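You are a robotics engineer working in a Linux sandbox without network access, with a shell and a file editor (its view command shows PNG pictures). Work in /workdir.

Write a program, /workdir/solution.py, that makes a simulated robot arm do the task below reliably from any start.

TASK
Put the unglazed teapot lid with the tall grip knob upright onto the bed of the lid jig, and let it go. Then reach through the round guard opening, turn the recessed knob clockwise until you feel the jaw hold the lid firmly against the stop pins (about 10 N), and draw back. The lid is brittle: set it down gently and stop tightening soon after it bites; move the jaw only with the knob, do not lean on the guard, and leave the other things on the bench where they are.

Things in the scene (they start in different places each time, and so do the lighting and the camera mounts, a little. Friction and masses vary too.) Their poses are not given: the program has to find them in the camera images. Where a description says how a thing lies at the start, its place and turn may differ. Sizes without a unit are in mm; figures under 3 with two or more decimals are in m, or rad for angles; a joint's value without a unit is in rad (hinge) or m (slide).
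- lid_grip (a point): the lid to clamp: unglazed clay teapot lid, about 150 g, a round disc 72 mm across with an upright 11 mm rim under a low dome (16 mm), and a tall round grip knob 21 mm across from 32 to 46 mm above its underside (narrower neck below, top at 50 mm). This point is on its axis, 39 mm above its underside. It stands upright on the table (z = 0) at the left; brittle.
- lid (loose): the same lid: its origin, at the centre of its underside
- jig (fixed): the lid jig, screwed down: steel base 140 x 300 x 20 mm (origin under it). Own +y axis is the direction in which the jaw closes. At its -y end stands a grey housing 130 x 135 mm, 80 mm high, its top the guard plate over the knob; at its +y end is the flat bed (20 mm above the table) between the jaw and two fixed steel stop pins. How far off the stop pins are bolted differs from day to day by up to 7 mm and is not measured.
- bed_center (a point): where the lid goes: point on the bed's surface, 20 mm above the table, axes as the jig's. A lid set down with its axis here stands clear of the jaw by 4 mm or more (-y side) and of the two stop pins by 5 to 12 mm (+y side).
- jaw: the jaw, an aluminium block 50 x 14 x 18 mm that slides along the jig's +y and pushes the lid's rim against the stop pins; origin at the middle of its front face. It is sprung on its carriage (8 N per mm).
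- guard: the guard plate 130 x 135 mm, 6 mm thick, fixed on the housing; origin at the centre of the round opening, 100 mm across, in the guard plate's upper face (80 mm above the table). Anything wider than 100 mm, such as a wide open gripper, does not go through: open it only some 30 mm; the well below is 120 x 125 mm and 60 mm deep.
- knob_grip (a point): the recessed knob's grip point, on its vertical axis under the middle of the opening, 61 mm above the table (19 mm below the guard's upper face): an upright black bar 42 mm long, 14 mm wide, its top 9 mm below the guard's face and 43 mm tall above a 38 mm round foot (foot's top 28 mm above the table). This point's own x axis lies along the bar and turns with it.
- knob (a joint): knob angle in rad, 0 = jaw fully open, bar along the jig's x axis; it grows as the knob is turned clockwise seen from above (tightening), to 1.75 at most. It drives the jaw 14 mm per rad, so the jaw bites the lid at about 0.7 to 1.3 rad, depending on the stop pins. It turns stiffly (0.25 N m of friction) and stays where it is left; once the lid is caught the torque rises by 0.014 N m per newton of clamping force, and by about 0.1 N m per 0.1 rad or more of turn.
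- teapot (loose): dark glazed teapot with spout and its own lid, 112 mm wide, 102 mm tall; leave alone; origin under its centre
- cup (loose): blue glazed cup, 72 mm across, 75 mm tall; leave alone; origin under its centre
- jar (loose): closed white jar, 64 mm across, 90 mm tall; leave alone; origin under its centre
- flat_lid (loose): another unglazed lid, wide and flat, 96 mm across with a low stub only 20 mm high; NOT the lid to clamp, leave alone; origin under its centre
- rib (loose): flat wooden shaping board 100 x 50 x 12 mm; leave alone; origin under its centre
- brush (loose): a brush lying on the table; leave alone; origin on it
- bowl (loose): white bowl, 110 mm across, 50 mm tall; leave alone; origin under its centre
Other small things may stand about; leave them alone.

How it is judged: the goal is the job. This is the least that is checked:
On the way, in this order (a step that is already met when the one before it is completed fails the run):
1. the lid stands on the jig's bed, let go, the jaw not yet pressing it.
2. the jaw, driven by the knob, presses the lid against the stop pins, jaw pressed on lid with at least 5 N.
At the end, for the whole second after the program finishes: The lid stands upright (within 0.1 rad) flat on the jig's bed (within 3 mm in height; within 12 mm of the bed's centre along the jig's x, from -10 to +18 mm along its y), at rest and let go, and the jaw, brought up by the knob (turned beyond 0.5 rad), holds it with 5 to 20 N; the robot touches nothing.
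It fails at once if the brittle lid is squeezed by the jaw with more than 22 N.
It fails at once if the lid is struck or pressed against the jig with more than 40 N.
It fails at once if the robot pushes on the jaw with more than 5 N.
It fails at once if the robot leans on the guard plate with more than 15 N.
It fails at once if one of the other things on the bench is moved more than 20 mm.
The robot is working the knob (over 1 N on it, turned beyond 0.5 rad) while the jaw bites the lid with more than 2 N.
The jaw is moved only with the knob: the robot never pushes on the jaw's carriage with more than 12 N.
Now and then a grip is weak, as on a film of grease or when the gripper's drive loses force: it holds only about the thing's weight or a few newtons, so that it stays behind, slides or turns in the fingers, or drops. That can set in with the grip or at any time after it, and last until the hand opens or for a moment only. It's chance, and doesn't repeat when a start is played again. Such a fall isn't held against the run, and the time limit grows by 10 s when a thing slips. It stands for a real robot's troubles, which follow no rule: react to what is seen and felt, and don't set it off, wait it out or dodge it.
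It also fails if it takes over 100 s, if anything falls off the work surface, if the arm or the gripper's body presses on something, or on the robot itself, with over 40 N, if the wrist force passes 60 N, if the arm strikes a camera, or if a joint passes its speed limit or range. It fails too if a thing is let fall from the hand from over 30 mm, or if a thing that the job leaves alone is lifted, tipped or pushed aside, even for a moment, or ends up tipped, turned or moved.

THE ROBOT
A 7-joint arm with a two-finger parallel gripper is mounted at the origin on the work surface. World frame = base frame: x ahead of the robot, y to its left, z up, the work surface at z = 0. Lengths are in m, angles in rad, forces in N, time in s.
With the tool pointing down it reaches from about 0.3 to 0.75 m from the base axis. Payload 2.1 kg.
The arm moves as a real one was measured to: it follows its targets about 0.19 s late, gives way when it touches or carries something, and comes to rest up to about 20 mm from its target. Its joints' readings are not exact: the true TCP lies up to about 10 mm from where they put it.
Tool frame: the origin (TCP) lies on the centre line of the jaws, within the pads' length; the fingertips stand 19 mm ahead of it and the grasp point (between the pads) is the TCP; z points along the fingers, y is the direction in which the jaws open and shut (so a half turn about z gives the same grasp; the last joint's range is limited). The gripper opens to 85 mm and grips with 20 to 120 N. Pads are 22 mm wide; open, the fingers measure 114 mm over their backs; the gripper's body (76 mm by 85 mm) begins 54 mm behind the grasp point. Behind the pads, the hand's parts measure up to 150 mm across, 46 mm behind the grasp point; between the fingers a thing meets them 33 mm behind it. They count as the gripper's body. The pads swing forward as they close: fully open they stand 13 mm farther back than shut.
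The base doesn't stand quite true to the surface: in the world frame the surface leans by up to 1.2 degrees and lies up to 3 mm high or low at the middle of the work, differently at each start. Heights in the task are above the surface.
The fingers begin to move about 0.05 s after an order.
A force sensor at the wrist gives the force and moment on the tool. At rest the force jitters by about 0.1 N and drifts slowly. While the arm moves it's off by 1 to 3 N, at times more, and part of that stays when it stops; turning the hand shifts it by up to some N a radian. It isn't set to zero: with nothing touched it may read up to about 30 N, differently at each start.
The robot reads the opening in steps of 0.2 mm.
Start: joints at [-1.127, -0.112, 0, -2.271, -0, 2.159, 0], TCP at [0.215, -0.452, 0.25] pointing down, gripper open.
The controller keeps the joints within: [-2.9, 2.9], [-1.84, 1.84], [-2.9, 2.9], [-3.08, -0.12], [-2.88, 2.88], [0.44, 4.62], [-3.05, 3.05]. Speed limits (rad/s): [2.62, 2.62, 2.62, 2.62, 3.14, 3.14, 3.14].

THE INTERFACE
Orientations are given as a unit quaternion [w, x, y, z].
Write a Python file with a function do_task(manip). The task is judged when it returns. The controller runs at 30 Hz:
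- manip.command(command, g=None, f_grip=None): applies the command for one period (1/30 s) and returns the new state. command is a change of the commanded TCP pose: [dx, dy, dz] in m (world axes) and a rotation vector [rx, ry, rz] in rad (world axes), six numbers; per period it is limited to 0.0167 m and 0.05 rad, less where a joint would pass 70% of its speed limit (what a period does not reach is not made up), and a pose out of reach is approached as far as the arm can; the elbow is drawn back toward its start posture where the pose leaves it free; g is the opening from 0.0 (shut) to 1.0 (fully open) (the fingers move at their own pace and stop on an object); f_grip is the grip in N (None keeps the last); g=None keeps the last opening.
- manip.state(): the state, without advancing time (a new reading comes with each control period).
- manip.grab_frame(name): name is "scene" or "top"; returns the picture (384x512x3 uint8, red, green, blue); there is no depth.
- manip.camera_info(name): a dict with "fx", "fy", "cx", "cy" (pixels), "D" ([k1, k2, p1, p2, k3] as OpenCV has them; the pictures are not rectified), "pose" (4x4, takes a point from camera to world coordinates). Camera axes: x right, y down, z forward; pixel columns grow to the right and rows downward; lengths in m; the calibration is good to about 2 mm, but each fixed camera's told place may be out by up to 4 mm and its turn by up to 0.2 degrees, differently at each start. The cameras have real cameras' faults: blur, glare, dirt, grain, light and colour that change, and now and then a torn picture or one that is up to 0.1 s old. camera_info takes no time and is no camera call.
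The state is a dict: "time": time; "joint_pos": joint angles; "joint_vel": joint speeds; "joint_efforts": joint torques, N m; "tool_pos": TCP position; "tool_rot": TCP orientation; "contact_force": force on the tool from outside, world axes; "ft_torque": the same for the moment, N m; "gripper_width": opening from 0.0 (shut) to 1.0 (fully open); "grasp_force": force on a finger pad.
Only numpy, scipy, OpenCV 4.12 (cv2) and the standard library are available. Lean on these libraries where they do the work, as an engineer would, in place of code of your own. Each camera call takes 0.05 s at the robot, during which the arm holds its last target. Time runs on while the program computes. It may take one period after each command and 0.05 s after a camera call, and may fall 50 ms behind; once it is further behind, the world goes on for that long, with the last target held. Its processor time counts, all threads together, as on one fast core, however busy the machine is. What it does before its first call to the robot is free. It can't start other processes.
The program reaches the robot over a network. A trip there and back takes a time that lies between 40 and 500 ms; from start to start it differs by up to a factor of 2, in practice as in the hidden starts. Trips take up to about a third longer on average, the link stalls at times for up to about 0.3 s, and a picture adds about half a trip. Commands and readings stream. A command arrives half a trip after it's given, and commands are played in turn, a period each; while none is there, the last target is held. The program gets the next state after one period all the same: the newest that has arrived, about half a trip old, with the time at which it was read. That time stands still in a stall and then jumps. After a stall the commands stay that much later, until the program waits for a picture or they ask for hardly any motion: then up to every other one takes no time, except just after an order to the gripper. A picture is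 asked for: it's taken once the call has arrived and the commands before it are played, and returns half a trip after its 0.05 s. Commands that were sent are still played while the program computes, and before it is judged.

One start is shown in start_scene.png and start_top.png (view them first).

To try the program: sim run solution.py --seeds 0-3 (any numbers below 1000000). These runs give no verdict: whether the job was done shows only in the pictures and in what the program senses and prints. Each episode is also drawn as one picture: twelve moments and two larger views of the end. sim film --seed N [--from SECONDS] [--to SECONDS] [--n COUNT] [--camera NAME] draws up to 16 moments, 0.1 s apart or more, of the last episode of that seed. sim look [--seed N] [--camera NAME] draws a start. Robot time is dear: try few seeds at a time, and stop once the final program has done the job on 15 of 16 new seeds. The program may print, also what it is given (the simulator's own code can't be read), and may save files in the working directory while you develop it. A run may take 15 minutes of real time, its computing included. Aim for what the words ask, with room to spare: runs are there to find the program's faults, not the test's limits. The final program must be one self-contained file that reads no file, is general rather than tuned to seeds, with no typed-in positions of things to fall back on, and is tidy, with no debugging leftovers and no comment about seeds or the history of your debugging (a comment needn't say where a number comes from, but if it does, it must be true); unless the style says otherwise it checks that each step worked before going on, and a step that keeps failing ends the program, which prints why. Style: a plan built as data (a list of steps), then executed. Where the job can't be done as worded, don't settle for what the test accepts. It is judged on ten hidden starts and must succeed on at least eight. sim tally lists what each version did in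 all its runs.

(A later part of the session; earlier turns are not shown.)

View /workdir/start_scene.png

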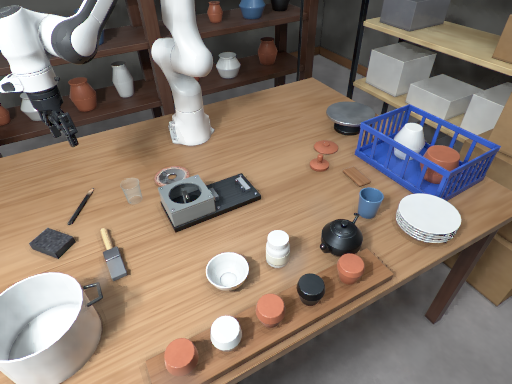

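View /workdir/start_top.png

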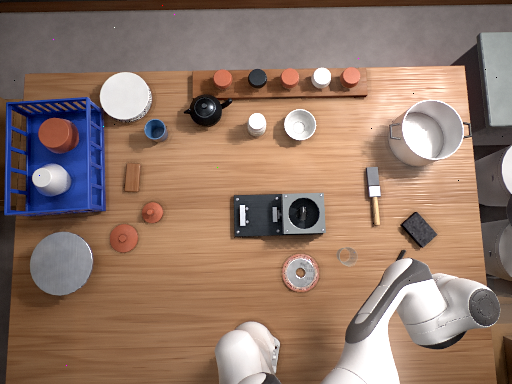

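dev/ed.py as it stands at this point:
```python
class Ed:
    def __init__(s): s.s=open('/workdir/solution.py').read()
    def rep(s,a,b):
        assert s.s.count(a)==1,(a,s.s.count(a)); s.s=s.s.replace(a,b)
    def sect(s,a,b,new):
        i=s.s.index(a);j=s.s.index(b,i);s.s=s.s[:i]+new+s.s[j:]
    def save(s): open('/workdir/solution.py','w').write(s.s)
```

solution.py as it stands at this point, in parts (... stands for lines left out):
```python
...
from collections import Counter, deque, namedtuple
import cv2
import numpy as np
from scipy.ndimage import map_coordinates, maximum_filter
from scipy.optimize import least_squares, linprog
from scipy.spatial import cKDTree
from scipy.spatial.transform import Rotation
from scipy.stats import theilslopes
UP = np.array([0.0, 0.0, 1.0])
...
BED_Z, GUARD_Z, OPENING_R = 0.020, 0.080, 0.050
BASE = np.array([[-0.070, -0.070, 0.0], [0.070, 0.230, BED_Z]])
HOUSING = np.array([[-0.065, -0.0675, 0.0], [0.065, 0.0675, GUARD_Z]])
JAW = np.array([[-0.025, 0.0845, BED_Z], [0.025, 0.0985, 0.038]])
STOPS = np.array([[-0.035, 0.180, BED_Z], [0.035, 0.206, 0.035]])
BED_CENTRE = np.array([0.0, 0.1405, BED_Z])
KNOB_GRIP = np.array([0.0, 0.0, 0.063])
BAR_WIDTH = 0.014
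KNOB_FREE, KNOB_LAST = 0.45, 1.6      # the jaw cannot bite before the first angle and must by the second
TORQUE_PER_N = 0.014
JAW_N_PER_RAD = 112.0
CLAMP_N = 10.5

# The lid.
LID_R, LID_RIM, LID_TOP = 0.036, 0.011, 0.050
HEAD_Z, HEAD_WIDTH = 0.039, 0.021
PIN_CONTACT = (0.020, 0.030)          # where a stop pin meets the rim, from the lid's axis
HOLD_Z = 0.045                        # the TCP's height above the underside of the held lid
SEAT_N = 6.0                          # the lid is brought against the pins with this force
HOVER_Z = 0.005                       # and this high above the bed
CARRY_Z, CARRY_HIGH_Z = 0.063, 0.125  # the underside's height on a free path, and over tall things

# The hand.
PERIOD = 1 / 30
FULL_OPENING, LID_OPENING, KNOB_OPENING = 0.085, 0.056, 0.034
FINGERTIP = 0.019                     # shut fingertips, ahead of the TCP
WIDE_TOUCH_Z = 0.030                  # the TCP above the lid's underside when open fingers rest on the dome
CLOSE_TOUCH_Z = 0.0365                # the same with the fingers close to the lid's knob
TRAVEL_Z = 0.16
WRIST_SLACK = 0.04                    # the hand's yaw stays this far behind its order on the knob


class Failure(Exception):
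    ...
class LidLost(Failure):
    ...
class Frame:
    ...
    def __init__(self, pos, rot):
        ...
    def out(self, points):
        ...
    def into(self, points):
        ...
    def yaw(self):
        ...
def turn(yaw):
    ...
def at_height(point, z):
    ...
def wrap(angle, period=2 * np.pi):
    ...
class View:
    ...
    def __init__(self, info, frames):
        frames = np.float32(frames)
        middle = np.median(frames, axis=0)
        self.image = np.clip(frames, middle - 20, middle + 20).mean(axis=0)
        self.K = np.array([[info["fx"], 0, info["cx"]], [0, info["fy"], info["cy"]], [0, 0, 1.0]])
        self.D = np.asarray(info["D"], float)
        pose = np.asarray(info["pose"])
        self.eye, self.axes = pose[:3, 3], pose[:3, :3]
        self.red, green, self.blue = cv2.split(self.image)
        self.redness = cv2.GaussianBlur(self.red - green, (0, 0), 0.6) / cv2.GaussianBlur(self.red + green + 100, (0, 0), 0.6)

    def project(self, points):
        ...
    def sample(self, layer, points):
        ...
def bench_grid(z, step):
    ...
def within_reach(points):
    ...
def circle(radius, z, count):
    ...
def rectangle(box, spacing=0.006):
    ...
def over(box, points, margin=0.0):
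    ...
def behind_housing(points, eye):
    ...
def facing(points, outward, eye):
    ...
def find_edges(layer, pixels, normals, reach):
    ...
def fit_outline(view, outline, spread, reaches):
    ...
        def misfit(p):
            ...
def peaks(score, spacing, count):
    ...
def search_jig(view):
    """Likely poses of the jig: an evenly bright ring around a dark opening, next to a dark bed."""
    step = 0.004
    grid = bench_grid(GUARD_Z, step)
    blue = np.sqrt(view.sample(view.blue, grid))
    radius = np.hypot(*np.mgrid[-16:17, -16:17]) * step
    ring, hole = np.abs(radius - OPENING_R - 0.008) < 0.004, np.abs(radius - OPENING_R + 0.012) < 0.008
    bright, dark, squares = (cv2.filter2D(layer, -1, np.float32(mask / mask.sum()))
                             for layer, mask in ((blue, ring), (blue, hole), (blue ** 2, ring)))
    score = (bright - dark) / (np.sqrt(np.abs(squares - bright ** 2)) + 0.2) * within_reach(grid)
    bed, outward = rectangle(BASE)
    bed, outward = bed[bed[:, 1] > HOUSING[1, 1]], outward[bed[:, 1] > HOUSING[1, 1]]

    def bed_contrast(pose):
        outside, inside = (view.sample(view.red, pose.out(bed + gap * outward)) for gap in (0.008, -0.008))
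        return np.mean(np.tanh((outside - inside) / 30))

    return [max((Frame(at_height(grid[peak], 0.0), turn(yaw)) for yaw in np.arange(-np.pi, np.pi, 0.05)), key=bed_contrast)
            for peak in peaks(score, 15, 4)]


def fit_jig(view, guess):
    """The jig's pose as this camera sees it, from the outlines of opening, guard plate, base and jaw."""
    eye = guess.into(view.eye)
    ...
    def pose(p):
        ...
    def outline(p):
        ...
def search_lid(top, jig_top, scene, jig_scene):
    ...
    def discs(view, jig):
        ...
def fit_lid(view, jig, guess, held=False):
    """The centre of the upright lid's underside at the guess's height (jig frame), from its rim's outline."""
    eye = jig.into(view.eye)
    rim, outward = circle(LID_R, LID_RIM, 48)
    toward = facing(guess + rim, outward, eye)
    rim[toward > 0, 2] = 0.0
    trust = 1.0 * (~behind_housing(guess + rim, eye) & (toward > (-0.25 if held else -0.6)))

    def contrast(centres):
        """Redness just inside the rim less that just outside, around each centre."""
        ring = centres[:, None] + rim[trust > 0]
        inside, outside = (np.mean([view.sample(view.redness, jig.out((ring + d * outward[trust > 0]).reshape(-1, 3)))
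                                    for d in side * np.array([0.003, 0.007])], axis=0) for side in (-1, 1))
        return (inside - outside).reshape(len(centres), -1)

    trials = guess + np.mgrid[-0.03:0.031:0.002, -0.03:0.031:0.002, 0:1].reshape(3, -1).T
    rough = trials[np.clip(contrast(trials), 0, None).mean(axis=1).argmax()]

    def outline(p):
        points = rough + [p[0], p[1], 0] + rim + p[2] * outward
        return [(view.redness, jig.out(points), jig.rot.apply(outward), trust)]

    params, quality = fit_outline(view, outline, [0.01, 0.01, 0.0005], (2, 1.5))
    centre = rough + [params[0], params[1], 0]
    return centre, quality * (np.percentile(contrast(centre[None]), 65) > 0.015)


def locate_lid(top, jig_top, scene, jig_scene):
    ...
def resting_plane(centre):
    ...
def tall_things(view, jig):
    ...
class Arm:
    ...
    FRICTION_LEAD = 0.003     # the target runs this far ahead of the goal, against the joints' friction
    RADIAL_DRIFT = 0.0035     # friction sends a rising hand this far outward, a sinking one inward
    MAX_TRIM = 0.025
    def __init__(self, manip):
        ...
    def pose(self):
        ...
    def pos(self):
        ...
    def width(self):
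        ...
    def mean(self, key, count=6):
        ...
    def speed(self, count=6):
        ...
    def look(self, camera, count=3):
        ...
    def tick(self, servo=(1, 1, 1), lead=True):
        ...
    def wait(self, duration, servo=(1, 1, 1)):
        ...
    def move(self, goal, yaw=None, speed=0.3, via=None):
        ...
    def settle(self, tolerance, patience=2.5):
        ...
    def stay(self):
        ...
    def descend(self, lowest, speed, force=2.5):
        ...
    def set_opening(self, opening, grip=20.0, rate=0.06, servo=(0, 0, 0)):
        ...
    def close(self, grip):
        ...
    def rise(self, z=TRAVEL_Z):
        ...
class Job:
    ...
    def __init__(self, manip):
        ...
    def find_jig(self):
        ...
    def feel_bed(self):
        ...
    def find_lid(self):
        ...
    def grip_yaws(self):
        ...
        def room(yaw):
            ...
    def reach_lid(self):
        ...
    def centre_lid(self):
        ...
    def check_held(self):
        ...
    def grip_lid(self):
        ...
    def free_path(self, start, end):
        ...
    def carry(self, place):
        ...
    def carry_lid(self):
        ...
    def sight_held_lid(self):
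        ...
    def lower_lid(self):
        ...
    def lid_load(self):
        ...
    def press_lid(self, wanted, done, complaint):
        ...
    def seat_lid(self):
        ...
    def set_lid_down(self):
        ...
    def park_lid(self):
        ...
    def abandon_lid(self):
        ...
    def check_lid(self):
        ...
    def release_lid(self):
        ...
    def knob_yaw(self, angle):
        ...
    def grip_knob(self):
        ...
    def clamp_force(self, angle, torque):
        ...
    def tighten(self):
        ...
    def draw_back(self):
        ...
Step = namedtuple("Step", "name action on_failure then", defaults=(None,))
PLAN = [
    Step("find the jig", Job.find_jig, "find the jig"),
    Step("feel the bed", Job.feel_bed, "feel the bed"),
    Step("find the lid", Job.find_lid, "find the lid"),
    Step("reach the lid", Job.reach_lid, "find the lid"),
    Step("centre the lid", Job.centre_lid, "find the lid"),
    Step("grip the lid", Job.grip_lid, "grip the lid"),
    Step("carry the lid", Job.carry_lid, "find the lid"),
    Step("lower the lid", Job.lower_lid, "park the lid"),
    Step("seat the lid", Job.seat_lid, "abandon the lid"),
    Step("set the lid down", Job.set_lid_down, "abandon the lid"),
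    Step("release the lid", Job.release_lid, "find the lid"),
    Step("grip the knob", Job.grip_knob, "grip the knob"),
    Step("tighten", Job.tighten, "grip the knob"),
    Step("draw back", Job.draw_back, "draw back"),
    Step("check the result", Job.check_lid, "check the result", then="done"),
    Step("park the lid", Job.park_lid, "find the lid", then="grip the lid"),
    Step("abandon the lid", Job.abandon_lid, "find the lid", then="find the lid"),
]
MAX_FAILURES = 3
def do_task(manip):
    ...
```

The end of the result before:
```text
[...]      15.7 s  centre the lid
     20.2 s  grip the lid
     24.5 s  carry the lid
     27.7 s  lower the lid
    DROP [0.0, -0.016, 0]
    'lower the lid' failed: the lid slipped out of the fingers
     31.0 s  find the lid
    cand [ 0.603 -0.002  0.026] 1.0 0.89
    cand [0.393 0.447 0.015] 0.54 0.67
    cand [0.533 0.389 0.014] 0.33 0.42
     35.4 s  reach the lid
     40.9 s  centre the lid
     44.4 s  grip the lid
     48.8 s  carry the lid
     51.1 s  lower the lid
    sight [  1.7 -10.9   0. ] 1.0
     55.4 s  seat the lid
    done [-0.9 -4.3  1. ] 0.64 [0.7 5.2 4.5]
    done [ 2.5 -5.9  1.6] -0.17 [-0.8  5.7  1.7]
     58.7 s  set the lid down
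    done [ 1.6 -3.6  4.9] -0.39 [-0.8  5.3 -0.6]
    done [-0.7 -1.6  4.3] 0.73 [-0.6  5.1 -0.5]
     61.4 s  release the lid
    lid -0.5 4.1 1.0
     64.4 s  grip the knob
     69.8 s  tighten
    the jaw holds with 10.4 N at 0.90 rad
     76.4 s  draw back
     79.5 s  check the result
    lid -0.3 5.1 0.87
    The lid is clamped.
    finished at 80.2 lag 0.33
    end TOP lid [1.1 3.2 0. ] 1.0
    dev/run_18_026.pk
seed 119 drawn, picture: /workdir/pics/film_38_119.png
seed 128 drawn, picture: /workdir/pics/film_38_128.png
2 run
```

```bash
cd /workdir; sim film --seed 128 --from 36 --to 51 --n 8; sed -n '/^# -* the arm/,$p' solution.py
```

View /workdir/pics/film_38_128.png

```text
picture: /workdir/pics/part_2_128.png
# ---------------------------------------------------------------- the arm

class Arm:
    """Moves the TCP, pointing down, and trims its target so that the measured pose follows the goal."""

    FRICTION_LEAD = 0.003     # the target runs this far ahead of the goal, against the joints' friction
    RADIAL_DRIFT = 0.0035     # friction sends a rising hand this far outward, a sinking one inward
    MAX_TRIM = 0.025

    def __init__(self, manip):
        self.manip = manip
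        self.state = manip.state()
        self.target = self.pose
        self.goal, self.yaw = self.pose.pos, self.pose.yaw
        self.trim, self.lead = np.zeros(3), np.zeros(3)
        self.opening, self.grip = FULL_OPENING, 20.0
        self.lag = 0.4
        self.goals = deque([self.goal], maxlen=60)
        self.recent = deque([self.state], maxlen=6)
        self.watch = None

    @property
    def pose(self):
        return Frame(self.state["tool_pos"], Rotation.from_quat(self.state["tool_rot"], scalar_first=True))

    @property
    def pos(self):
        return np.array(self.state["tool_pos"])

    @property
    def width(self):
        return self.state["gripper_width"] * FULL_OPENING

    def mean(self, key, count=6):
        return np.mean([state[key] for state in list(self.recent)[-count:]], axis=0)

    def speed(self, count=6):
        states = list(self.recent)[-count:]
        first, last = states[0], states[-1]
        return np.linalg.norm(np.subtract(last["tool_pos"], first["tool_pos"])) / max(last["time"] - first["time"], PERIOD)

    def look(self, camera, count=3):
        """A view from a camera. The time between pictures also tells how late the link is."""
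        frames, times = [], []
        for _ in range(count):
            frames.append(self.manip.grab_frame(camera))
            times.append(self.manip.state()["time"])
        self.lag += 0.5 * (0.22 + np.clip((np.min(np.diff(times)) - 0.05) / 1.5, 0.05, 0.7) - self.lag)
        self.state = self.manip.state()
        return View(self.manip.camera_info(camera), frames)

    def tick(self, servo=(1, 1, 1), lead=True):
        """One control period. `servo` says along which axes the trim is adjusted."""
        shift = self.goal - self.goals[-1]
        distance = np.linalg.norm(shift)
        if lead and distance > 0:
            outward = at_height(self.goal, 0.0) / np.linalg.norm(self.goal[:2])
            wanted = (self.FRICTION_LEAD * shift - self.RADIAL_DRIFT * shift[2] * outward) / distance
            self.lead += min(1.0, distance / 0.002) * (wanted - self.lead)
        self.goals.append(self.goal)
        target = Frame(self.goal + self.trim + self.lead, turn(self.yaw) * Rotation.from_rotvec([np.pi, 0, 0]))
        step = target.pos - self.target.pos
        step *= min(1.0, 0.016 / (np.linalg.norm(step) + 1e-12))
        spin = (target.rot * self.target.rot.inv()).as_rotvec()
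        spin *= min(1.0, 0.049 / (np.linalg.norm(spin) + 1e-12))
        self.target = Frame(self.target.pos + step, Rotation.from_rotvec(spin) * self.target.rot)
        before = self.state["time"]
        self.state = self.manip.command(np.r_[step, spin], self.opening / FULL_OPENING, self.grip)
        if self.state["time"] > before:
            self.recent.append(self.state)
            due = self.goals[max(0, len(self.goals) - 1 - round(self.lag / PERIOD))]
            if np.linalg.norm(self.goal - due) < 0.04 * self.lag:
                error = np.clip(due - self.pos, -0.006, 0.006)
                self.trim = np.clip(self.trim + error * servo * 0.75 * PERIOD / self.lag, -self.MAX_TRIM, self.MAX_TRIM)
        if self.watch:
            self.watch()

    def wait(self, duration, servo=(1, 1, 1)):
        for _ in range(round(duration / PERIOD)):
            self.tick(servo)

    def move(self, goal, yaw=None, speed=0.3, via=None):
        """A smooth move, straight or curving toward `via`, at the given mean speed."""
        start, start_yaw = self.goal, self.yaw
        yaw = start_yaw if yaw is None else yaw
        via = (start + goal) / 2 if via is None else via
        length = np.linalg.norm(via - start) + np.linalg.norm(goal - via)
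        duration = max(length / speed, 2.5 * np.sqrt(length), abs(yaw - start_yaw) / 0.9, 0.2)
        for t in np.linspace(0, 1, round(duration / PERIOD) + 1)[1:]:
            u = t * t * (3 - 2 * t)
            self.goal = (1 - u) ** 2 * start + 2 * u * (1 - u) * via + u * u * goal
            self.yaw = start_yaw + u * (yaw - start_yaw)
            self.tick()

    def settle(self, tolerance, patience=2.5):
        """Wait until the TCP rests near its goal, or has had its time."""
        self.wait(self.lag)
        for _ in range(round(patience / PERIOD)):
            if np.linalg.norm(self.pos - self.goal) < tolerance and self.speed() < 0.006:
                break
            self.tick()

    def stay(self):
        """Take the present place as the goal, to stop pressing."""
        self.goal = self.pos
        self.goals.extend([self.goal] * self.goals.maxlen)

    def descend(self, lowest, speed, force=2.5):
        """Go down until the height `lowest` is near, or a force stops the hand. True in the second case."""
        baseline = deque([self.mean("contact_force")[2]] * 21, maxlen=21)
        speed *= min(1.0, 0.45 / self.lag)
        while self.pos[2] > lowest + speed * self.lag:
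            if self.goal[2] < lowest - 0.03:
                raise Failure("the arm does not follow downward")
            self.goal = self.goal - UP * speed * PERIOD
            self.tick((1, 1, 0))
            felt = self.mean("contact_force", 3)[2] - np.median(baseline)
            if felt > 3 * force or (felt > force and self.speed(3) < 0.6 * speed):
                self.stay()
                return True
            if felt < force:
                baseline.append(self.state["contact_force"][2])
        return False

    def set_opening(self, opening, grip=20.0, rate=0.06, servo=(0, 0, 0)):
        """Move the fingers at a gentle pace and wait for the reading to catch up."""
        self.grip = grip
        start = self.width
        for self.opening in np.linspace(start, opening, round(abs(opening - start) / rate / PERIOD) + 2)[1:]:
            self.tick(servo)
        self.wait(self.lag, servo)

    def close(self, grip):
        self.opening, self.grip = 0.0, grip
        self.wait(self.lag + 0.2, (0, 0, 0))

    def rise(self, z=TRAVEL_Z):
        if self.goal[2] < z:
            self.move(at_height(self.goal, z), speed=0.12)


# ---------------------------------------------------------------- the steps

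class Job:
    """The steps, and what they find out. Each raises Failure unless it sees or feels that it worked."""

    def __init__(self, manip):
        self.arm = Arm(manip)
        self.lookout = (self.arm.goal, self.arm.yaw)
        self.views = None           # from above and from the side, while the lid has not been touched since
        self.jig_top = None         # the jig in the top camera's, the scene camera's and the arm's coordinates
        self.jig_scene = None
        self.jig = None
        self.obstacles = None
        self.lid = None             # where the lid's underside rests, in the arm's coordinates
        self.lid_slope = None
        self.on_jig = self.leaning = False
        self.parking = None         # where the lid first stood: a free place on the table
        self.hang = HOLD_Z          # the held lid's underside, below the TCP
        self.unloaded = None        # force and moment at the wrist while the held lid touches nothing
        self.knob_angle = 0.0
        self.free_turning = []      # (angle, torque) while the jaw pressed on nothing

    def find_jig(self):
        top, scene = self.views = self.arm.look("top", 4), self.arm.look("scene", 4)
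        fits = [fit_jig(top, guess) for guess in search_jig(top)]
        if not fits:
            raise Failure("nothing like the jig is seen")
        self.jig_top, top_quality = max(fits, key=lambda fit: fit[1])
        self.jig_scene, scene_quality = fit_jig(scene, Frame(at_height(self.jig_top.pos, 0.0), turn(self.jig_top.yaw)))
        if min(top_quality, scene_quality) < 0.6 or np.linalg.norm(self.jig_top.pos - self.jig_scene.pos) > 0.03:
            raise Failure("the two cameras do not show the jig clearly in one place")
        yaw = self.jig_top.yaw + wrap(self.jig_scene.yaw - self.jig_top.yaw) / 2
        self.jig = Frame(at_height(self.jig_top.pos, 0.0), turn(yaw))
        self.obstacles = tall_things(top, self.jig_top)

    def feel_bed(self):
        arm = self.arm
        spot = self.jig.out(BED_CENTRE) + UP * FINGERTIP
        arm.opening = 0.0
        arm.move(spot + UP * 0.03, wrap(self.jig.yaw, np.pi), via=at_height(spot, 0.3))
        arm.settle(0.005, 0.5)
        if not arm.descend(spot[2] - 0.03, 0.02):
            raise Failure("no bed felt")
        self.jig.pos += UP * (arm.pos[2] - spot[2])

    def find_lid(self):
        arm = self.arm
        if self.views is None:
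            arm.set_opening(KNOB_OPENING, rate=0.15)
            arm.rise()
            arm.move(*self.lookout, speed=0.4)
            self.views = arm.look("top"), arm.look("scene")
        (top, scene), self.views = self.views, None
        centre, slope = locate_lid(top, self.jig_top, scene, self.jig_scene)
        self.lid, self.lid_slope = self.jig.out(centre), self.jig.rot.apply(np.r_[slope, 0.0])
        self.on_jig, self.leaning = centre[2] > 0.002, np.linalg.norm(slope) > 0.12
        if self.leaning:
            axis = (UP - self.lid_slope) / np.linalg.norm(UP - self.lid_slope)
            self.lid += HEAD_Z * (axis - UP)

    def grip_yaws(self):
        """Two hand yaws a quarter turn apart. They keep the knuckles away from tall things, or end with the
        fingers closing along a leaning lid's slope, which rights it."""
        def room(yaw):
            knuckles = self.lid + np.outer([-0.07, 0.07], turn(yaw).apply([0, 1, 0]))
            return min(self.obstacles.query(knuckles[:, :2])[0].min(), 0.05)

        bearing = np.arctan2(self.lid[1], self.lid[0])
        angles = (0.8, -0.8, 1.1, -1.1, 0.5, -0.5, 1.4, -1.4, 0.2, -0.2)
        if self.leaning:
            angles = [wrap(np.arctan2(self.lid_slope[1], self.lid_slope[0]) - bearing, np.pi)]
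        pairs = [(bearing + angle, bearing + angle - np.copysign(np.pi / 2, angle)) for angle in angles]
        return max(pairs, key=lambda pair: 2 * room(pair[0]) + room(pair[1]))

    def reach_lid(self):
        """Come down astride the lid's knob. On the table, which is not quite level, feel the lid's height."""
        arm = self.arm
        above = self.lid + UP * (LID_TOP + FINGERTIP + 0.01)
        arm.rise(0.11)
        arm.opening = LID_OPENING
        arm.move(at_height(above, TRAVEL_Z - 0.02), self.grip_yaws()[0], via=at_height((arm.goal + above) / 2, 0.25))
        arm.move(above)
        arm.settle(0.004, 0.7)
        if arm.descend(self.lid[2] + HOLD_Z + 0.003, 0.03, 4.0):
            raise LidLost("the fingers met something above the lid's dome")
        if not self.on_jig:
            if not arm.descend(self.lid[2] + WIDE_TOUCH_Z - 0.022, 0.018):
                raise LidLost("no lid felt")
            self.lid[2] = arm.pos[2] - WIDE_TOUCH_Z
            self.parking = self.lid.copy() if self.parking is None else self.parking
        arm.move(self.lid + UP * HOLD_Z)
        arm.settle(0.003, 1.0)

    def centre_lid(self):
        """Nudge the lid to the middle of the fingers, then turn the hand to grip across that direction."""
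        arm = self.arm
        second = self.grip_yaws()[1]
        arm.set_opening(HEAD_WIDTH + 0.0015)
        if arm.width > HEAD_WIDTH + 0.006:
            raise LidLost("something stops the fingers short of the lid's knob")
        self.lid[:2] = arm.pos[:2]
        arm.set_opening(LID_OPENING - 0.008, rate=0.15)
        arm.move(self.lid + UP * HOLD_Z, second)
        arm.settle(0.002, 1.0)

    def check_held(self):
        if self.arm.width < HEAD_WIDTH - 0.005:
            raise LidLost("the lid slipped out of the fingers")

    def grip_lid(self):
        """Grip the lid's knob at a height felt from the dome next to it."""
        arm = self.arm
        arm.set_opening(HEAD_WIDTH + 0.002)
        if not self.leaning:
            self.lid[:2] = arm.pos[:2]
            arm.opening = HEAD_WIDTH + 0.006
            if not arm.descend(self.lid[2] + CLOSE_TOUCH_Z - 0.015, 0.015):
                raise LidLost("no lid felt")
            self.lid[2] = arm.pos[2] - CLOSE_TOUCH_Z
            arm.move(self.lid + UP * HOLD_Z)
            arm.settle(0.003, 0.7)
            arm.set_opening(HEAD_WIDTH + 0.001)
        self.hang = arm.pos[2] - self.lid[2]
        arm.close(60.0)
        if abs(arm.width - HEAD_WIDTH) > 0.005:
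            raise LidLost("the fingers did not close on the lid's knob")
        if arm.state["grasp_force"] < 0.4 * arm.grip:
            arm.set_opening(LID_OPENING - 0.02)
            raise Failure("the grip is weak")

    def free_path(self, start, end):
        """The bend of the straightest path that keeps the lid clear of tall things, and the height to carry at."""
        u = np.linspace(0, 1, 30)[:, None]
        side = np.cross(UP, end - start) / (np.linalg.norm(end - start) + 1e-9)
        needed = min(LID_R + 0.03, self.obstacles.query([start[:2], end[:2]])[0].min() - 0.003)
        for bend in (0.0, 0.06, -0.06, 0.12, -0.12):
            via = (start + end) / 2 + bend * side
            path = (1 - u) ** 2 * start + 2 * u * (1 - u) * via + u * u * end
            crosses_housing = over(HOUSING, self.jig.into(path), LID_R + 0.01).any()
            if self.obstacles.query(path[:, :2])[0].min() > max(needed, LID_R + 0.012) and not crosses_housing:
                return via, CARRY_Z
        return (start + end) / 2, CARRY_HIGH_Z

    def carry(self, place):
        arm = self.arm
        via, height = self.free_path(at_height(arm.goal, 0.0), at_height(place, 0.0))
        floor = self.jig.pos[2] + self.hang
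        arm.watch = self.check_held
        arm.move(at_height(arm.goal, max(floor + height + 0.005, arm.goal[2] + 0.03)), speed=0.06)
        arm.move(at_height(place, floor + height), wrap(self.jig.yaw, np.pi), 0.18, at_height(via, floor + height + 0.01))
        if height > CARRY_Z:
            arm.move(at_height(place, floor + CARRY_Z), speed=0.08)

    def carry_lid(self):
        self.carry(self.jig.out(BED_CENTRE))
        self.arm.settle(0.004, 0.5)

    def sight_held_lid(self):
        """Correct the jig's place in the arm's coordinates by where the held lid is seen."""
        view = self.arm.look("scene")
        self.check_held()
        underside = self.arm.pose.out(UP * self.hang)
        seen, quality = fit_lid(view, self.jig_scene, self.jig.into(underside), held=True)
        if quality < 0.5:
            raise Failure("the lid is not seen upright under the hand")
        print('sight',(1e3*(underside - self.jig.out(seen))).round(1),round(quality,2))
        self.jig.pos += underside - self.jig.out(seen)

    def lower_lid(self):
        """Line the lid up by sight and lower it between jaw and pins, to just above the bed."""
        arm = self.arm
        self.sight_held_lid()
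        place = self.jig.out(BED_CENTRE) + UP * self.hang
        arm.move(at_height(place, arm.goal[2]))
        arm.settle(0.002, 0.7)
        self.unloaded = arm.mean("contact_force"), arm.mean("ft_torque")
        if arm.descend(place[2] + HOVER_Z, 0.018, 2.0):
            print('dz',round(1e3*(arm.pos[2]-place[2]),1))
            if arm.pos[2] > place[2] + 0.009:
                raise Failure("the lid met something above the bed")
            self.hang += arm.pos[2] - place[2]
            arm.move(arm.goal + UP * HOVER_Z)

    def lid_load(self):
        """The force on the held lid (jig axes), and where the pins' share of it acts: -1 or +1 at one pin."""
        arm = self.arm
        force = self.jig.rot.inv().apply(arm.mean("contact_force", 3) - self.unloaded[0])
        moment = -(arm.mean("ft_torque", 3) - self.unloaded[1]) @ arm.pose.rot.apply(UP)
        return force, (moment + PIN_CONTACT[1] * force[0]) / min(force[1], -1.0) / PIN_CONTACT[0]

    def press_lid(self, wanted, done, complaint):
        """Give way toward the wanted force on the lid (None: hold that axis) until done(force, side)."""
        arm = self.arm
        wanted, start = np.array(wanted, float), arm.pos
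        for k in range(round(5.0 / PERIOD)):
            force, side = self.lid_load()
            if done(force, side):
                print('done',force.round(1),round(side,2),(1e3*(self.jig.into(arm.pos-UP*self.hang)-BED_CENTRE)).round(1))
                return
            if np.linalg.norm(arm.pos - start) > 0.02:
                break
            speed = np.clip(np.nan_to_num(force - wanted) * 0.0013 / arm.lag, -0.015, 0.015)
            arm.goal = arm.goal + self.jig.rot.apply(speed) * PERIOD
            arm.tick((0, 0, 0), lead=False)
        raise Failure(complaint)

    def seat_lid(self):
        """Bring the lid up to one stop pin and along it to the other, so that the jaw cannot wedge it on one."""
        self.press_lid((None, -SEAT_N, None), lambda force, side: force[1] < -0.7 * SEAT_N, "no stop pin felt")
        first = np.copysign(1.0, self.lid_load()[1])
        self.press_lid((first * 0.7 * SEAT_N, -SEAT_N, None),
                       lambda force, side: force[1] < -0.5 * SEAT_N and first * force[0] > -0.42 * force[1], "only one stop pin felt")

    def set_lid_down(self):
        arm = self.arm
        bed = self.jig.out(BED_CENTRE)[2] + self.hang
        self.press_lid((0.0, -4.0, 6.5), lambda force, side: force[2] > 4.5 and arm.pos[2] < bed + 0.005, "no bed felt")
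        self.press_lid((0.0, -1.5, 2.5), lambda force, side: np.linalg.norm(force - (0.0, -1.5, 2.5)) < 2.0,
                       "the hand keeps pressing on the lid")

    def park_lid(self):
        """Stand the lid where it came from and open the fingers around it, to take hold of it afresh."""
        arm = self.arm
        self.carry(self.parking)
        arm.settle(0.004, 0.5)
        if not arm.descend(self.parking[2] + HOLD_Z - 0.02, 0.02):
            raise LidLost("nothing felt under the lid")
        arm.watch = None
        self.lid, self.on_jig, self.leaning = at_height(arm.pos, self.parking[2]), False, False
        arm.set_opening(LID_OPENING - 0.008)
        arm.move(self.lid + UP * HOLD_Z)
        arm.settle(0.003, 1.0)

    def abandon_lid(self):
        """Stand the lid down where it is, so that it can be found and gripped again."""
        self.arm.stay()
        self.arm.wait(self.arm.lag, (0, 0, 0))
        self.arm.descend(self.arm.pos[2] - 0.012, 0.012)

    def check_lid(self):
        seen, quality = fit_lid(self.arm.look("scene"), self.jig_scene, BED_CENTRE)
        across, along, _ = seen - BED_CENTRE
        print('lid',round(1e3*across,1),round(1e3*along,1),round(quality,2))
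        if quality < 0.5 or abs(across) > 0.009 or not -0.004 < along < 0.019:
            raise Failure("the lid is not seen standing between jaw and pins")

    def release_lid(self):
        arm = self.arm
        arm.watch = None
        arm.set_opening(LID_OPENING - 0.012, rate=0.15)
        arm.stay()
        arm.rise(self.jig.pos[2] + GUARD_Z + FINGERTIP + 0.025)
        arm.move(at_height(self.jig.pos, arm.goal[2]))
        self.check_lid()

    def knob_yaw(self, angle):
        return wrap(self.jig.yaw, np.pi) - angle

    def grip_knob(self):
        arm = self.arm
        grip = self.jig.out(KNOB_GRIP)
        arm.opening = KNOB_OPENING
        if arm.goal[2] > grip[2] + 0.015:
            arm.move(grip + UP * 0.037, self.knob_yaw(self.knob_angle))
            arm.settle(0.003, 1.0)
            if arm.descend(grip[2], 0.025, 3.5):
                arm.move(grip + UP * 0.045)
                raise Failure("the fingers met something on the way to the knob")
        else:
            arm.wait(arm.lag, (0, 0, 0))
        arm.move(grip, self.knob_yaw(self.knob_angle))
        arm.settle(0.003, 0.6)
        arm.set_opening(BAR_WIDTH + 0.001)
        arm.close(70.0)
        if abs(arm.width - BAR_WIDTH) > 0.004:
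            raise Failure("the fingers did not close on the knob's bar")

    def clamp_force(self, angle, torque):
        """The jaw's force, from the torque above its trend in free turning (the sensor drifts as the hand turns)."""
        angles, torques = np.reshape(self.free_turning, (-1, 2)).T
        earlier = angles < angle - 0.05
        if earlier.sum() < 10:
            return 0.0
        recent = earlier & (angles > angles[earlier].max() - 0.3)
        slope, offset = theilslopes(torques[recent], angles[recent], method="joint")[:2]
        return (torque - offset - slope * angle) / TORQUE_PER_N

    def tighten(self):
        """Turn until the jaw's force is felt. The order never runs further ahead than the force still missing."""
        arm = self.arm
        gripped = arm.width
        start = ordered = self.knob_angle
        force, sampled = 0.0, start + 0.08
        while force < CLAMP_N - 0.5:
            if ordered < KNOB_FREE:
                ordered += 0.35 * PERIOD
            else:
                limit = self.knob_angle + WRIST_SLACK + (CLAMP_N - max(force, 0.0)) / JAW_N_PER_RAD
                ordered += np.clip(limit - ordered, 0.015 * PERIOD, 0.12 * PERIOD)
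            arm.yaw = self.knob_yaw(ordered)
            arm.tick((0, 0, 0))
            angle, torque = wrap(self.knob_yaw(0.0) - arm.pose.yaw), arm.mean("ft_torque", 3)[2]
            force = self.clamp_force(angle, torque) if angle > KNOB_FREE else 0.0
            if abs(arm.width - gripped) > 0.001 or arm.state["grasp_force"] < 0.4 * arm.grip:
                print('gave',arm.width,gripped,arm.state["grasp_force"],force,angle)
                self.knob_angle -= 0.02
                arm.yaw = self.knob_yaw(self.knob_angle)
                raise Failure("the grip on the knob gave way")
            if angle > KNOB_LAST:
                raise Failure("the jaw does not bite")
            self.knob_angle = angle
            if angle > sampled + 0.003 and force < 2.0:
                self.free_turning.append((angle, torque))
                sampled = angle
        arm.wait(arm.lag + 0.1, (0, 0, 0))
        self.knob_angle = wrap(self.knob_yaw(0.0) - arm.pose.yaw)
        force = self.clamp_force(self.knob_angle, arm.mean("ft_torque")[2])
        print(f"the jaw holds with {force:.1f} N at {self.knob_angle:.2f} rad")
        if not 7.0 < force < 16.0:
            self.knob_angle -= 0.15
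            raise Failure("the clamping force is off: turning back to tighten again")

    def draw_back(self):
        arm = self.arm
        arm.set_opening(KNOB_OPENING)
        arm.move(arm.goal + UP * 0.05, speed=0.05)
        arm.rise(0.2)
        arm.settle(0.01, 0.5)
        if arm.pos[2] < self.jig.pos[2] + GUARD_Z + 2 * FINGERTIP:
            raise Failure("the hand has not come out of the guard")


# ---------------------------------------------------------------- the plan

Step = namedtuple("Step", "name action on_failure then", defaults=(None,))

PLAN = [
    Step("find the jig", Job.find_jig, "find the jig"),
    Step("feel the bed", Job.feel_bed, "feel the bed"),
    Step("find the lid", Job.find_lid, "find the lid"),
    Step("reach the lid", Job.reach_lid, "find the lid"),
    Step("centre the lid", Job.centre_lid, "find the lid"),
    Step("grip the lid", Job.grip_lid, "grip the lid"),
    Step("carry the lid", Job.carry_lid, "find the lid"),
    Step("lower the lid", Job.lower_lid, "park the lid"),
    Step("seat the lid", Job.seat_lid, "abandon the lid"),
    Step("set the lid down", Job.set_lid_down, "abandon the lid"),
    Step("release the lid", Job.release_lid, "find the lid"),
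    Step("grip the knob", Job.grip_knob, "grip the knob"),
    Step("tighten", Job.tighten, "grip the knob"),
    Step("draw back", Job.draw_back, "draw back"),
    Step("check the result", Job.check_lid, "check the result", then="done"),
    Step("park the lid", Job.park_lid, "find the lid", then="grip the lid"),
    Step("abandon the lid", Job.abandon_lid, "find the lid", then="find the lid"),
]
MAX_FAILURES = 3


def do_task(manip):
    job = Job(manip)
    names = [step.name for step in PLAN]
    failures = Counter()
    name = names[0]
    while name != "done":
        index = names.index(name)
        step = PLAN[index]
        print(f"{job.arm.state['time']:5.1f} s  {name}")
        try:
            step.action(job)
            name = step.then or names[index + 1]
        except Failure as failure:
            job.arm.watch = None
            failures[name] += 1
            print(f"'{name}' failed: {failure}")
            if failures[name] >= MAX_FAILURES:
                print(f"Giving up: '{name}' keeps failing.")
                return
            name = "find the lid" if isinstance(failure, LidLost) else step.on_failure
    print("The lid is clamped.")
```

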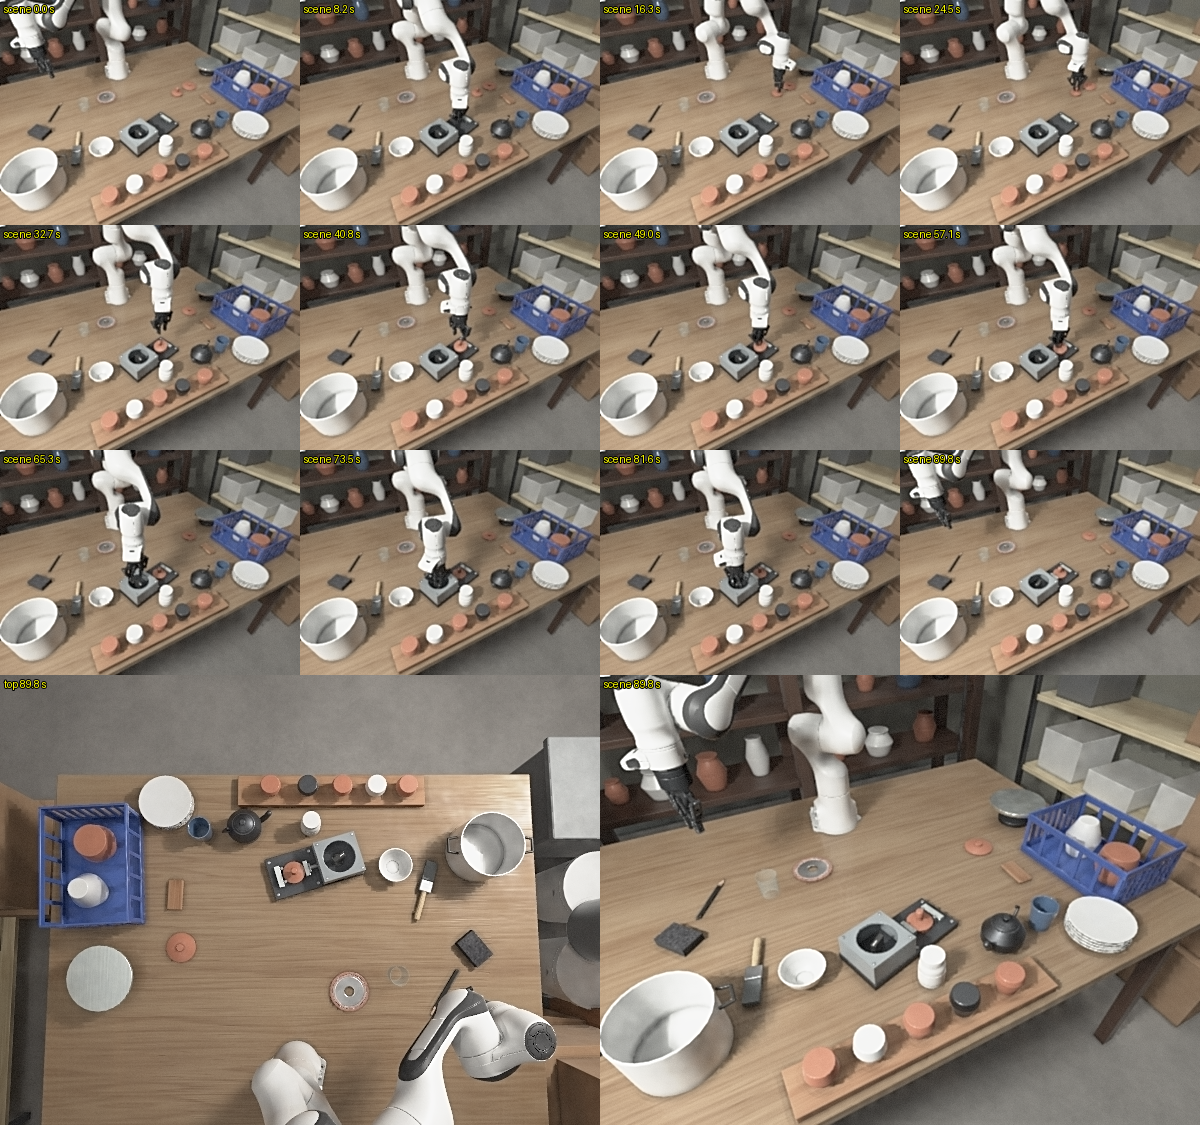

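```bash
cd /workdir/dev; python3 - <<'E'
from ed import *
import re
e=Ed()
e.s=re.sub(r"\n *print\('(cand|sight|dz|done|gave)'.*","",e.s)
e.rep("        print('lid',round(1e3*across,1),round(1e3*along,1),round(quality,2))\n","")
e.rep('''            raise Failure("the lid is not seen standing between jaw and pins")
''','''            raise Failure("the lid is not seen standing between jaw and pins")
        print(f"the lid stands {1e3 * across:.1f} mm across and {1e3 * along:.1f} mm along from the bed's centre")
''')
e.rep("0.085, 0.056, 0.034","0.085, 0.062, 0.034")
e.rep("WIDE_TOUCH_Z = 0.030 ","WIDE_TOUCH_Z = 0.028 ")
e.sect("    def set_opening","    def rise(",'''    def set_opening(self, opening, rate=0.06):
        """Move the fingers at a gentle pace, and wait until they are there or have had their time."""
        self.grip = 20.0
        for width in np.linspace(self.width, opening, round(abs(opening - self.width) / rate / PERIOD) + 2)[1:]:
            self.opening = width
            self.tick(HOLD)
        self.wait(self.lag + 0.7, HOLD, until=lambda: abs(self.width - opening) < 0.001)

    def close(self, grip):
        self.opening, self.grip = 0.0, grip
        self.wait(self.lag + 0.7, HOLD, until=lambda: self.state["grasp_force"] > 0.7 * grip)
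        self.wait(0.25, HOLD)

''')
e.rep('''    def wait(self, duration, servo=(1, 1, 1)):
        for _ in range(round(duration / PERIOD)):
            self.tick(servo)
''','''    def wait(self, duration, servo=SERVO, until=None):
        for _ in range(round(duration / PERIOD)):
            if until and until():
                break
            self.tick(servo)
''')
e.sect("    def settle","    def stay",'''    def settle(self, tolerance, patience):
        """Wait until the TCP rests near its goal, or has had its time."""
        self.wait(self.lag)
        self.wait(patience, until=lambda: np.linalg.norm(self.pos - self.goal) < tolerance and self.speed() < 0.006)

''')
e.s=e.s.replace("servo=(1, 1, 1)","servo=SERVO").replace("tick((1, 1, 0))","tick(SERVO_LEVEL)").replace("tick((0, 0, 0)","tick(HOLD").replace(", (0, 0, 0))",", HOLD)")
e.rep("class Arm:","SERVO, SERVO_LEVEL, HOLD = (1, 1, 1), (1, 1, 0), (0, 0, 0)    # the axes along which the arm's trim is adjusted\n\n\nclass Arm:")
e.rep('"""One control period. `servo` says along which axes the trim is adjusted."""','"""One control period."""')
e.rep("        self.lag = 0.4\n","        self.lag = 0.4              # from an order to the reading that shows it\n")
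e.rep("        self.watch = None\n\n    @property","        self.watch = None           # a check made every period\n\n    @property")
e.rep("arm.set_opening(LID_OPENING - 0.008, rate=0.15)","arm.set_opening(LID_OPENING - 0.004, rate=0.15)")
e.rep("        arm.set_opening(LID_OPENING - 0.008)\n","        arm.set_opening(RELEASE_OPENING)\n")
e.rep("arm.set_opening(LID_OPENING - 0.02)","arm.set_opening(RELEASE_OPENING)")
e.rep("arm.set_opening(LID_OPENING - 0.012, rate=0.15)","arm.set_opening(RELEASE_OPENING, rate=0.15)")
e.rep("arm.set_opening(KNOB_OPENING, rate=0.15)","arm.set_opening(RELEASE_OPENING, rate=0.15)")
e.rep("FULL_OPENING, LID_OPENING, KNOB_OPENING = 0.085, 0.062, 0.034","FULL_OPENING, LID_OPENING, RELEASE_OPENING, KNOB_OPENING = 0.085, 0.062, 0.044, 0.034")
e.rep("            self.parking = self.lid.copy() if self.parking is None else self.parking\n","")
e.rep("        arm.move(self.lid + UP * HOLD_Z)\n        arm.settle(0.003, 1.0)\n\n    def centre_lid","        if self.parking is None:\n            self.parking = self.lid.copy()\n        arm.move(self.lid + UP * HOLD_Z)\n        arm.settle(0.003, 1.0)\n\n    def centre_lid")
e.rep('''if held else -0.6)))
''','''if held else -0.6)))
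    if trust.sum() < 8:
        return guess, 0.0
''')
e.sect("    def lid_load","    def park_lid",'''    def lid_force(self):
        """The force with which the jig presses on the held lid, in the jig's axes."""
        return self.jig.rot.inv().apply(self.arm.mean("contact_force", 3) - self.unloaded[0])

    def press_lid(self, wanted, done, complaint):
        """Move the lid toward the wanted force (None: stay put along that axis) until done(force)."""
        arm = self.arm
        wanted, start = np.array(wanted, float), arm.pos
        for _ in range(round((3.0 + 6 * arm.lag) / PERIOD)):
            force = self.lid_force()
            if done(force):
                return
            if np.linalg.norm(arm.pos - start) > 0.022:
                break
            speed = np.clip(np.nan_to_num(force - wanted) * 0.0013 / arm.lag, -0.015, 0.015)
            arm.goal = arm.goal + self.jig.rot.apply(speed) * PERIOD
            arm.tick(HOLD, lead=False)
        raise Failure(complaint)

    def seat_lid(self):
        """Bring the lid up to one stop pin and along it to the other, so that the jaw cannot wedge it on one."""
        arm = self.arm
        self.press_lid((None, -SEAT_N, None), lambda force: force[1] < -0.7 * SEAT_N, "no stop pin felt")
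        # The line of the force tells on which side the pin bears. Only the other pin can push back toward that side.
        moment = -(arm.mean("ft_torque", 3) - self.unloaded[1]) @ arm.pose.rot.apply(UP)
        side = -np.copysign(1.0, moment + PIN_CONTACT_Y * self.lid_force()[0])
        self.press_lid((side * 0.7 * SEAT_N, -SEAT_N, None),
                       lambda force: force[1] < -0.5 * SEAT_N and side * force[0] > -0.42 * force[1],
                       "only one stop pin felt")

    def set_lid_down(self):
        """Press the lid lightly onto the bed, then ease off."""
        eased = np.array([0.0, -1.5, 2.5])
        self.press_lid((0.0, -4.0, 6.5), lambda force: force[2] > 4.5, "no bed felt")
        self.press_lid(eased, lambda force: np.linalg.norm(force - eased) < 2.0, "the hand keeps pressing on the lid")

''')
e.rep("PIN_CONTACT = (0.020, 0.030)          # where a stop pin meets the rim, from the lid's axis","PIN_CONTACT_Y = 0.030                 # the stop pins meet the rim this far ahead of the lid's axis")
e.rep('''        start = ordered = self.knob_angle
        force, sampled = 0.0, start + 0.08
''','''        ordered, force, sampled = self.knob_angle, 0.0, self.knob_angle + 0.08
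''')
e.rep('''        first, last = states[0], states[-1]
        return np.linalg.norm(np.subtract(last["tool_pos"], first["tool_pos"])) / max(last["time"] - first["time"], PERIOD)''','''        moved = np.subtract(states[-1]["tool_pos"], states[0]["tool_pos"])
        return np.linalg.norm(moved) / max(states[-1]["time"] - states[0]["time"], PERIOD)''')
e.rep('''                error = np.clip(due - self.pos, -0.006, 0.006)
                self.trim = np.clip(self.trim + error * servo * 0.75 * PERIOD / self.lag, -self.MAX_TRIM, self.MAX_TRIM)''','''                change = np.clip(due - self.pos, -0.006, 0.006) * servo * 0.75 * PERIOD / self.lag
                self.trim = np.clip(self.trim + change, -self.MAX_TRIM, self.MAX_TRIM)''')
e.rep('''        self.redness = cv2.GaussianBlur(self.red - green, (0, 0), 0.6) / cv2.GaussianBlur(self.red + green + 100, (0, 0), 0.6)''','''        excess, total = (cv2.GaussianBlur(layer, (0, 0), 0.6) for layer in (self.red - green, self.red + green))
        self.redness = excess / (total + 100)''')
e.rep('''    return [max((Frame(at_height(grid[peak], 0.0), turn(yaw)) for yaw in np.arange(-np.pi, np.pi, 0.05)), key=bed_contrast)
''','''    yaws = np.arange(-np.pi, np.pi, 0.05)
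    return [max((Frame(at_height(grid[peak], 0.0), turn(yaw)) for yaw in yaws), key=bed_contrast)
''')
e.rep("Step = namedtuple(","# After a step comes `then`, or else the next in the list. A failed step leads to `on_failure`, and a lost lid is\n# always looked for anew. The last two steps are only for recovery.\nStep = namedtuple(")
e.rep("MAX_FAILURES = 3","MAX_FAILURES = 4")
e.save()
E
cd ..; awk 'length>120{print FILENAME": "FNR": "length}' solution.py; grep -n "print(" solution.py; sed -n 1,60p solution.py; sim run solution.py --seeds 200-203
```

```text
solution.py: 639: 122
731:        print(f"the lid stands {1e3 * across:.1f} mm across and {1e3 * along:.1f} mm along from the bed's centre")
802:        print(f"the jaw holds with {force:.1f} N at {self.knob_angle:.2f} rad")
853:        print(f"{job.arm.state['time']:5.1f} s  {name}")
860:            print(f"'{name}' failed: {failure}")
862:                print(f"Giving up: '{name}' keeps failing.")
865:    print("The lid is clamped.")
"""Put the teapot lid on the jig's bed and clamp it with the recessed knob.

The top camera finds jig and lid, heights are taken by touch, the scene camera lines the held lid up
with the bed, and the wrist torque tells the clamping force. PLAN, at the end, lists the steps.
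Units: m, rad, N, s.
"""
from collections import Counter, deque, namedtuple

import cv2
import numpy as np
from scipy.ndimage import map_coordinates, maximum_filter
from scipy.optimize import least_squares, linprog
from scipy.spatial import cKDTree
from scipy.spatial.transform import Rotation
from scipy.stats import theilslopes

UP = np.array([0.0, 0.0, 1.0])

# The jig, in a frame with the jig's axes and its origin on the table under the guard opening.
BED_Z, GUARD_Z, OPENING_R = 0.020, 0.080, 0.050
BASE = np.array([[-0.070, -0.070, 0.0], [0.070, 0.230, BED_Z]])
HOUSING = np.array([[-0.065, -0.0675, 0.0], [0.065, 0.0675, GUARD_Z]])
JAW = np.array([[-0.025, 0.0845, BED_Z], [0.025, 0.0985, 0.038]])
STOPS = np.array([[-0.035, 0.180, BED_Z], [0.035, 0.206, 0.035]])
BED_CENTRE = np.array([0.0, 0.1405, BED_Z])
KNOB_GRIP = np.array([0.0, 0.0, 0.063])
BAR_WIDTH = 0.014
KNOB_FREE, KNOB_LAST = 0.45, 1.6      # the jaw cannot bite before the first angle and must by the second
TORQUE_PER_N = 0.014
JAW_N_PER_RAD = 112.0
CLAMP_N = 10.5

# The lid.
LID_R, LID_RIM, LID_TOP = 0.036, 0.011, 0.050
HEAD_Z, HEAD_WIDTH = 0.039, 0.021
PIN_CONTACT_Y = 0.030                 # the stop pins meet the rim this far ahead of the lid's axis
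HOLD_Z = 0.045                        # the TCP's height above the underside of the held lid
SEAT_N = 6.0                          # the lid is brought against the pins with this force
HOVER_Z = 0.005                       # and this high above the bed
CARRY_Z, CARRY_HIGH_Z = 0.063, 0.125  # the underside's height on a free path, and over tall things

# The hand.
PERIOD = 1 / 30
FULL_OPENING, LID_OPENING, RELEASE_OPENING, KNOB_OPENING = 0.085, 0.062, 0.044, 0.034
FINGERTIP = 0.019                     # shut fingertips, ahead of the TCP
WIDE_TOUCH_Z = 0.028                  # the TCP above the lid's underside when open fingers rest on the dome
CLOSE_TOUCH_Z = 0.0365                # the same with the fingers close to the lid's knob
TRAVEL_Z = 0.16
WRIST_SLACK = 0.04                    # the hand's yaw stays this far behind its order on the knob


class Failure(Exception):
    """A step did not do what it should."""


class LidLost(Failure):
    """The lid is neither in the hand nor where it was meant to be."""


class Frame:
seed 200: ran (59.36 s, 0.43 s of it while the program computed)
  peaks (forces smoothed over 0.04 s; joint_speed as a share of its limit): {'wrist_N': 12.2, 'joint_speed': 0.4}
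  printed:
      0.0 s  find the jig
      2.4 s  feel the bed
      8.1 s  find the lid
      8.1 s  reach the lid
     16.6 s  centre the lid
     20.9 s  grip the lid
     25.7 s  carry the lid
     29.1 s  lower the lid
     33.8 s  seat the lid
     36.4 s  set the lid down
     38.0 s  release the lid
    the lid stands -3.9 mm across and 6.7 mm along from the bed's centre
     41.3 s  grip the knob
     45.8 s  tighten
    the jaw holds with 10.7 N at 1.08 rad
     53.9 s  draw back
     57.1 s  check the result
    the lid stands -4.5 mm across and 8.3 mm along from the bed's centre
    The lid is clamped.
seed 201: ran (60.65 s, 0.37 s of it while the program computed)
  peaks (forces smoothed over 0.04 s; joint_speed as a share of its limit): {'wrist_N': 13.8, 'joint_speed': 0.4}
  printed:
      0.0 s  find the jig
      2.0 s  feel the bed
      7.7 s  find the lid
      7.7 s  reach the lid
     16.2 s  centre the lid
     20.3 s  grip the lid
     24.4 s  carry the lid
     28.9 s  lower the lid
     33.3 s  seat the lid
     36.6 s  set the lid down
     38.9 s  release the lid
    the lid stands -1.3 mm across and 6.7 mm along from the bed's centre
     41.9 s  grip the knob
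     46.7 s  tighten
    the jaw holds with 11.2 N at 1.14 rad
     55.2 s  draw back
     58.4 s  check the result
    the lid stands -1.3 mm across and 8.1 mm along from the bed's centre
    The lid is clamped.
seed 202: ran (57.51 s, 0.5 s of it while the program computed)
  peaks (forces smoothed over 0.04 s; joint_speed as a share of its limit): {'wrist_N': 12.59, 'joint_speed': 0.45}
  printed:
      0.0 s  find the jig
      1.9 s  feel the bed
      7.5 s  find the lid
      7.5 s  reach the lid
     15.8 s  centre the lid
     19.5 s  grip the lid
     23.9 s  carry the lid
     28.1 s  lower the lid
     31.8 s  seat the lid
     34.5 s  set the lid down
     36.5 s  release the lid
    the lid stands -3.3 mm across and 8.2 mm along from the bed's centre
     39.4 s  grip the knob
     44.2 s  tighten
    the jaw holds with 11.2 N at 1.10 rad
     52.2 s  draw back
     55.3 s  check the result
    the lid stands -5.0 mm across and 12.1 mm along from the bed's centre
    The lid is clamped.
seed 203: ran (65.22 s, 0.62 s of it while the program computed)
  peaks (forces smoothed over 0.04 s; joint_speed as a share of its limit): {'wrist_N': 12.66, 'joint_speed': 0.39}
  printed:
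      0.0 s  find the jig
      2.4 s  feel the bed
      7.7 s  find the lid
      7.7 s  reach the lid
     16.9 s  centre the lid
     21.6 s  grip the lid
     26.1 s  carry the lid
     30.9 s  lower the lid
     35.5 s  seat the lid
     38.0 s  set the lid down
     40.0 s  release the lid
    the lid stands -1.8 mm across and 11.0 mm along from the bed's centre
     43.2 s  grip the knob
     49.2 s  tighten
    the jaw holds with 11.1 N at 1.35 rad
     59.7 s  draw back
     62.9 s  check the result
    the lid stands -1.9 mm across and 11.6 mm along from the bed's centre
    The lid is clamped.
seed 200 drawn, picture: /workdir/pics/film_42_200.png
seed 201 drawn, picture: /workdir/pics/film_42_201.png
seed 202 drawn, picture: /workdir/pics/film_42_202.png
seed 203 drawn, picture: /workdir/pics/film_42_203.png
4 run
```

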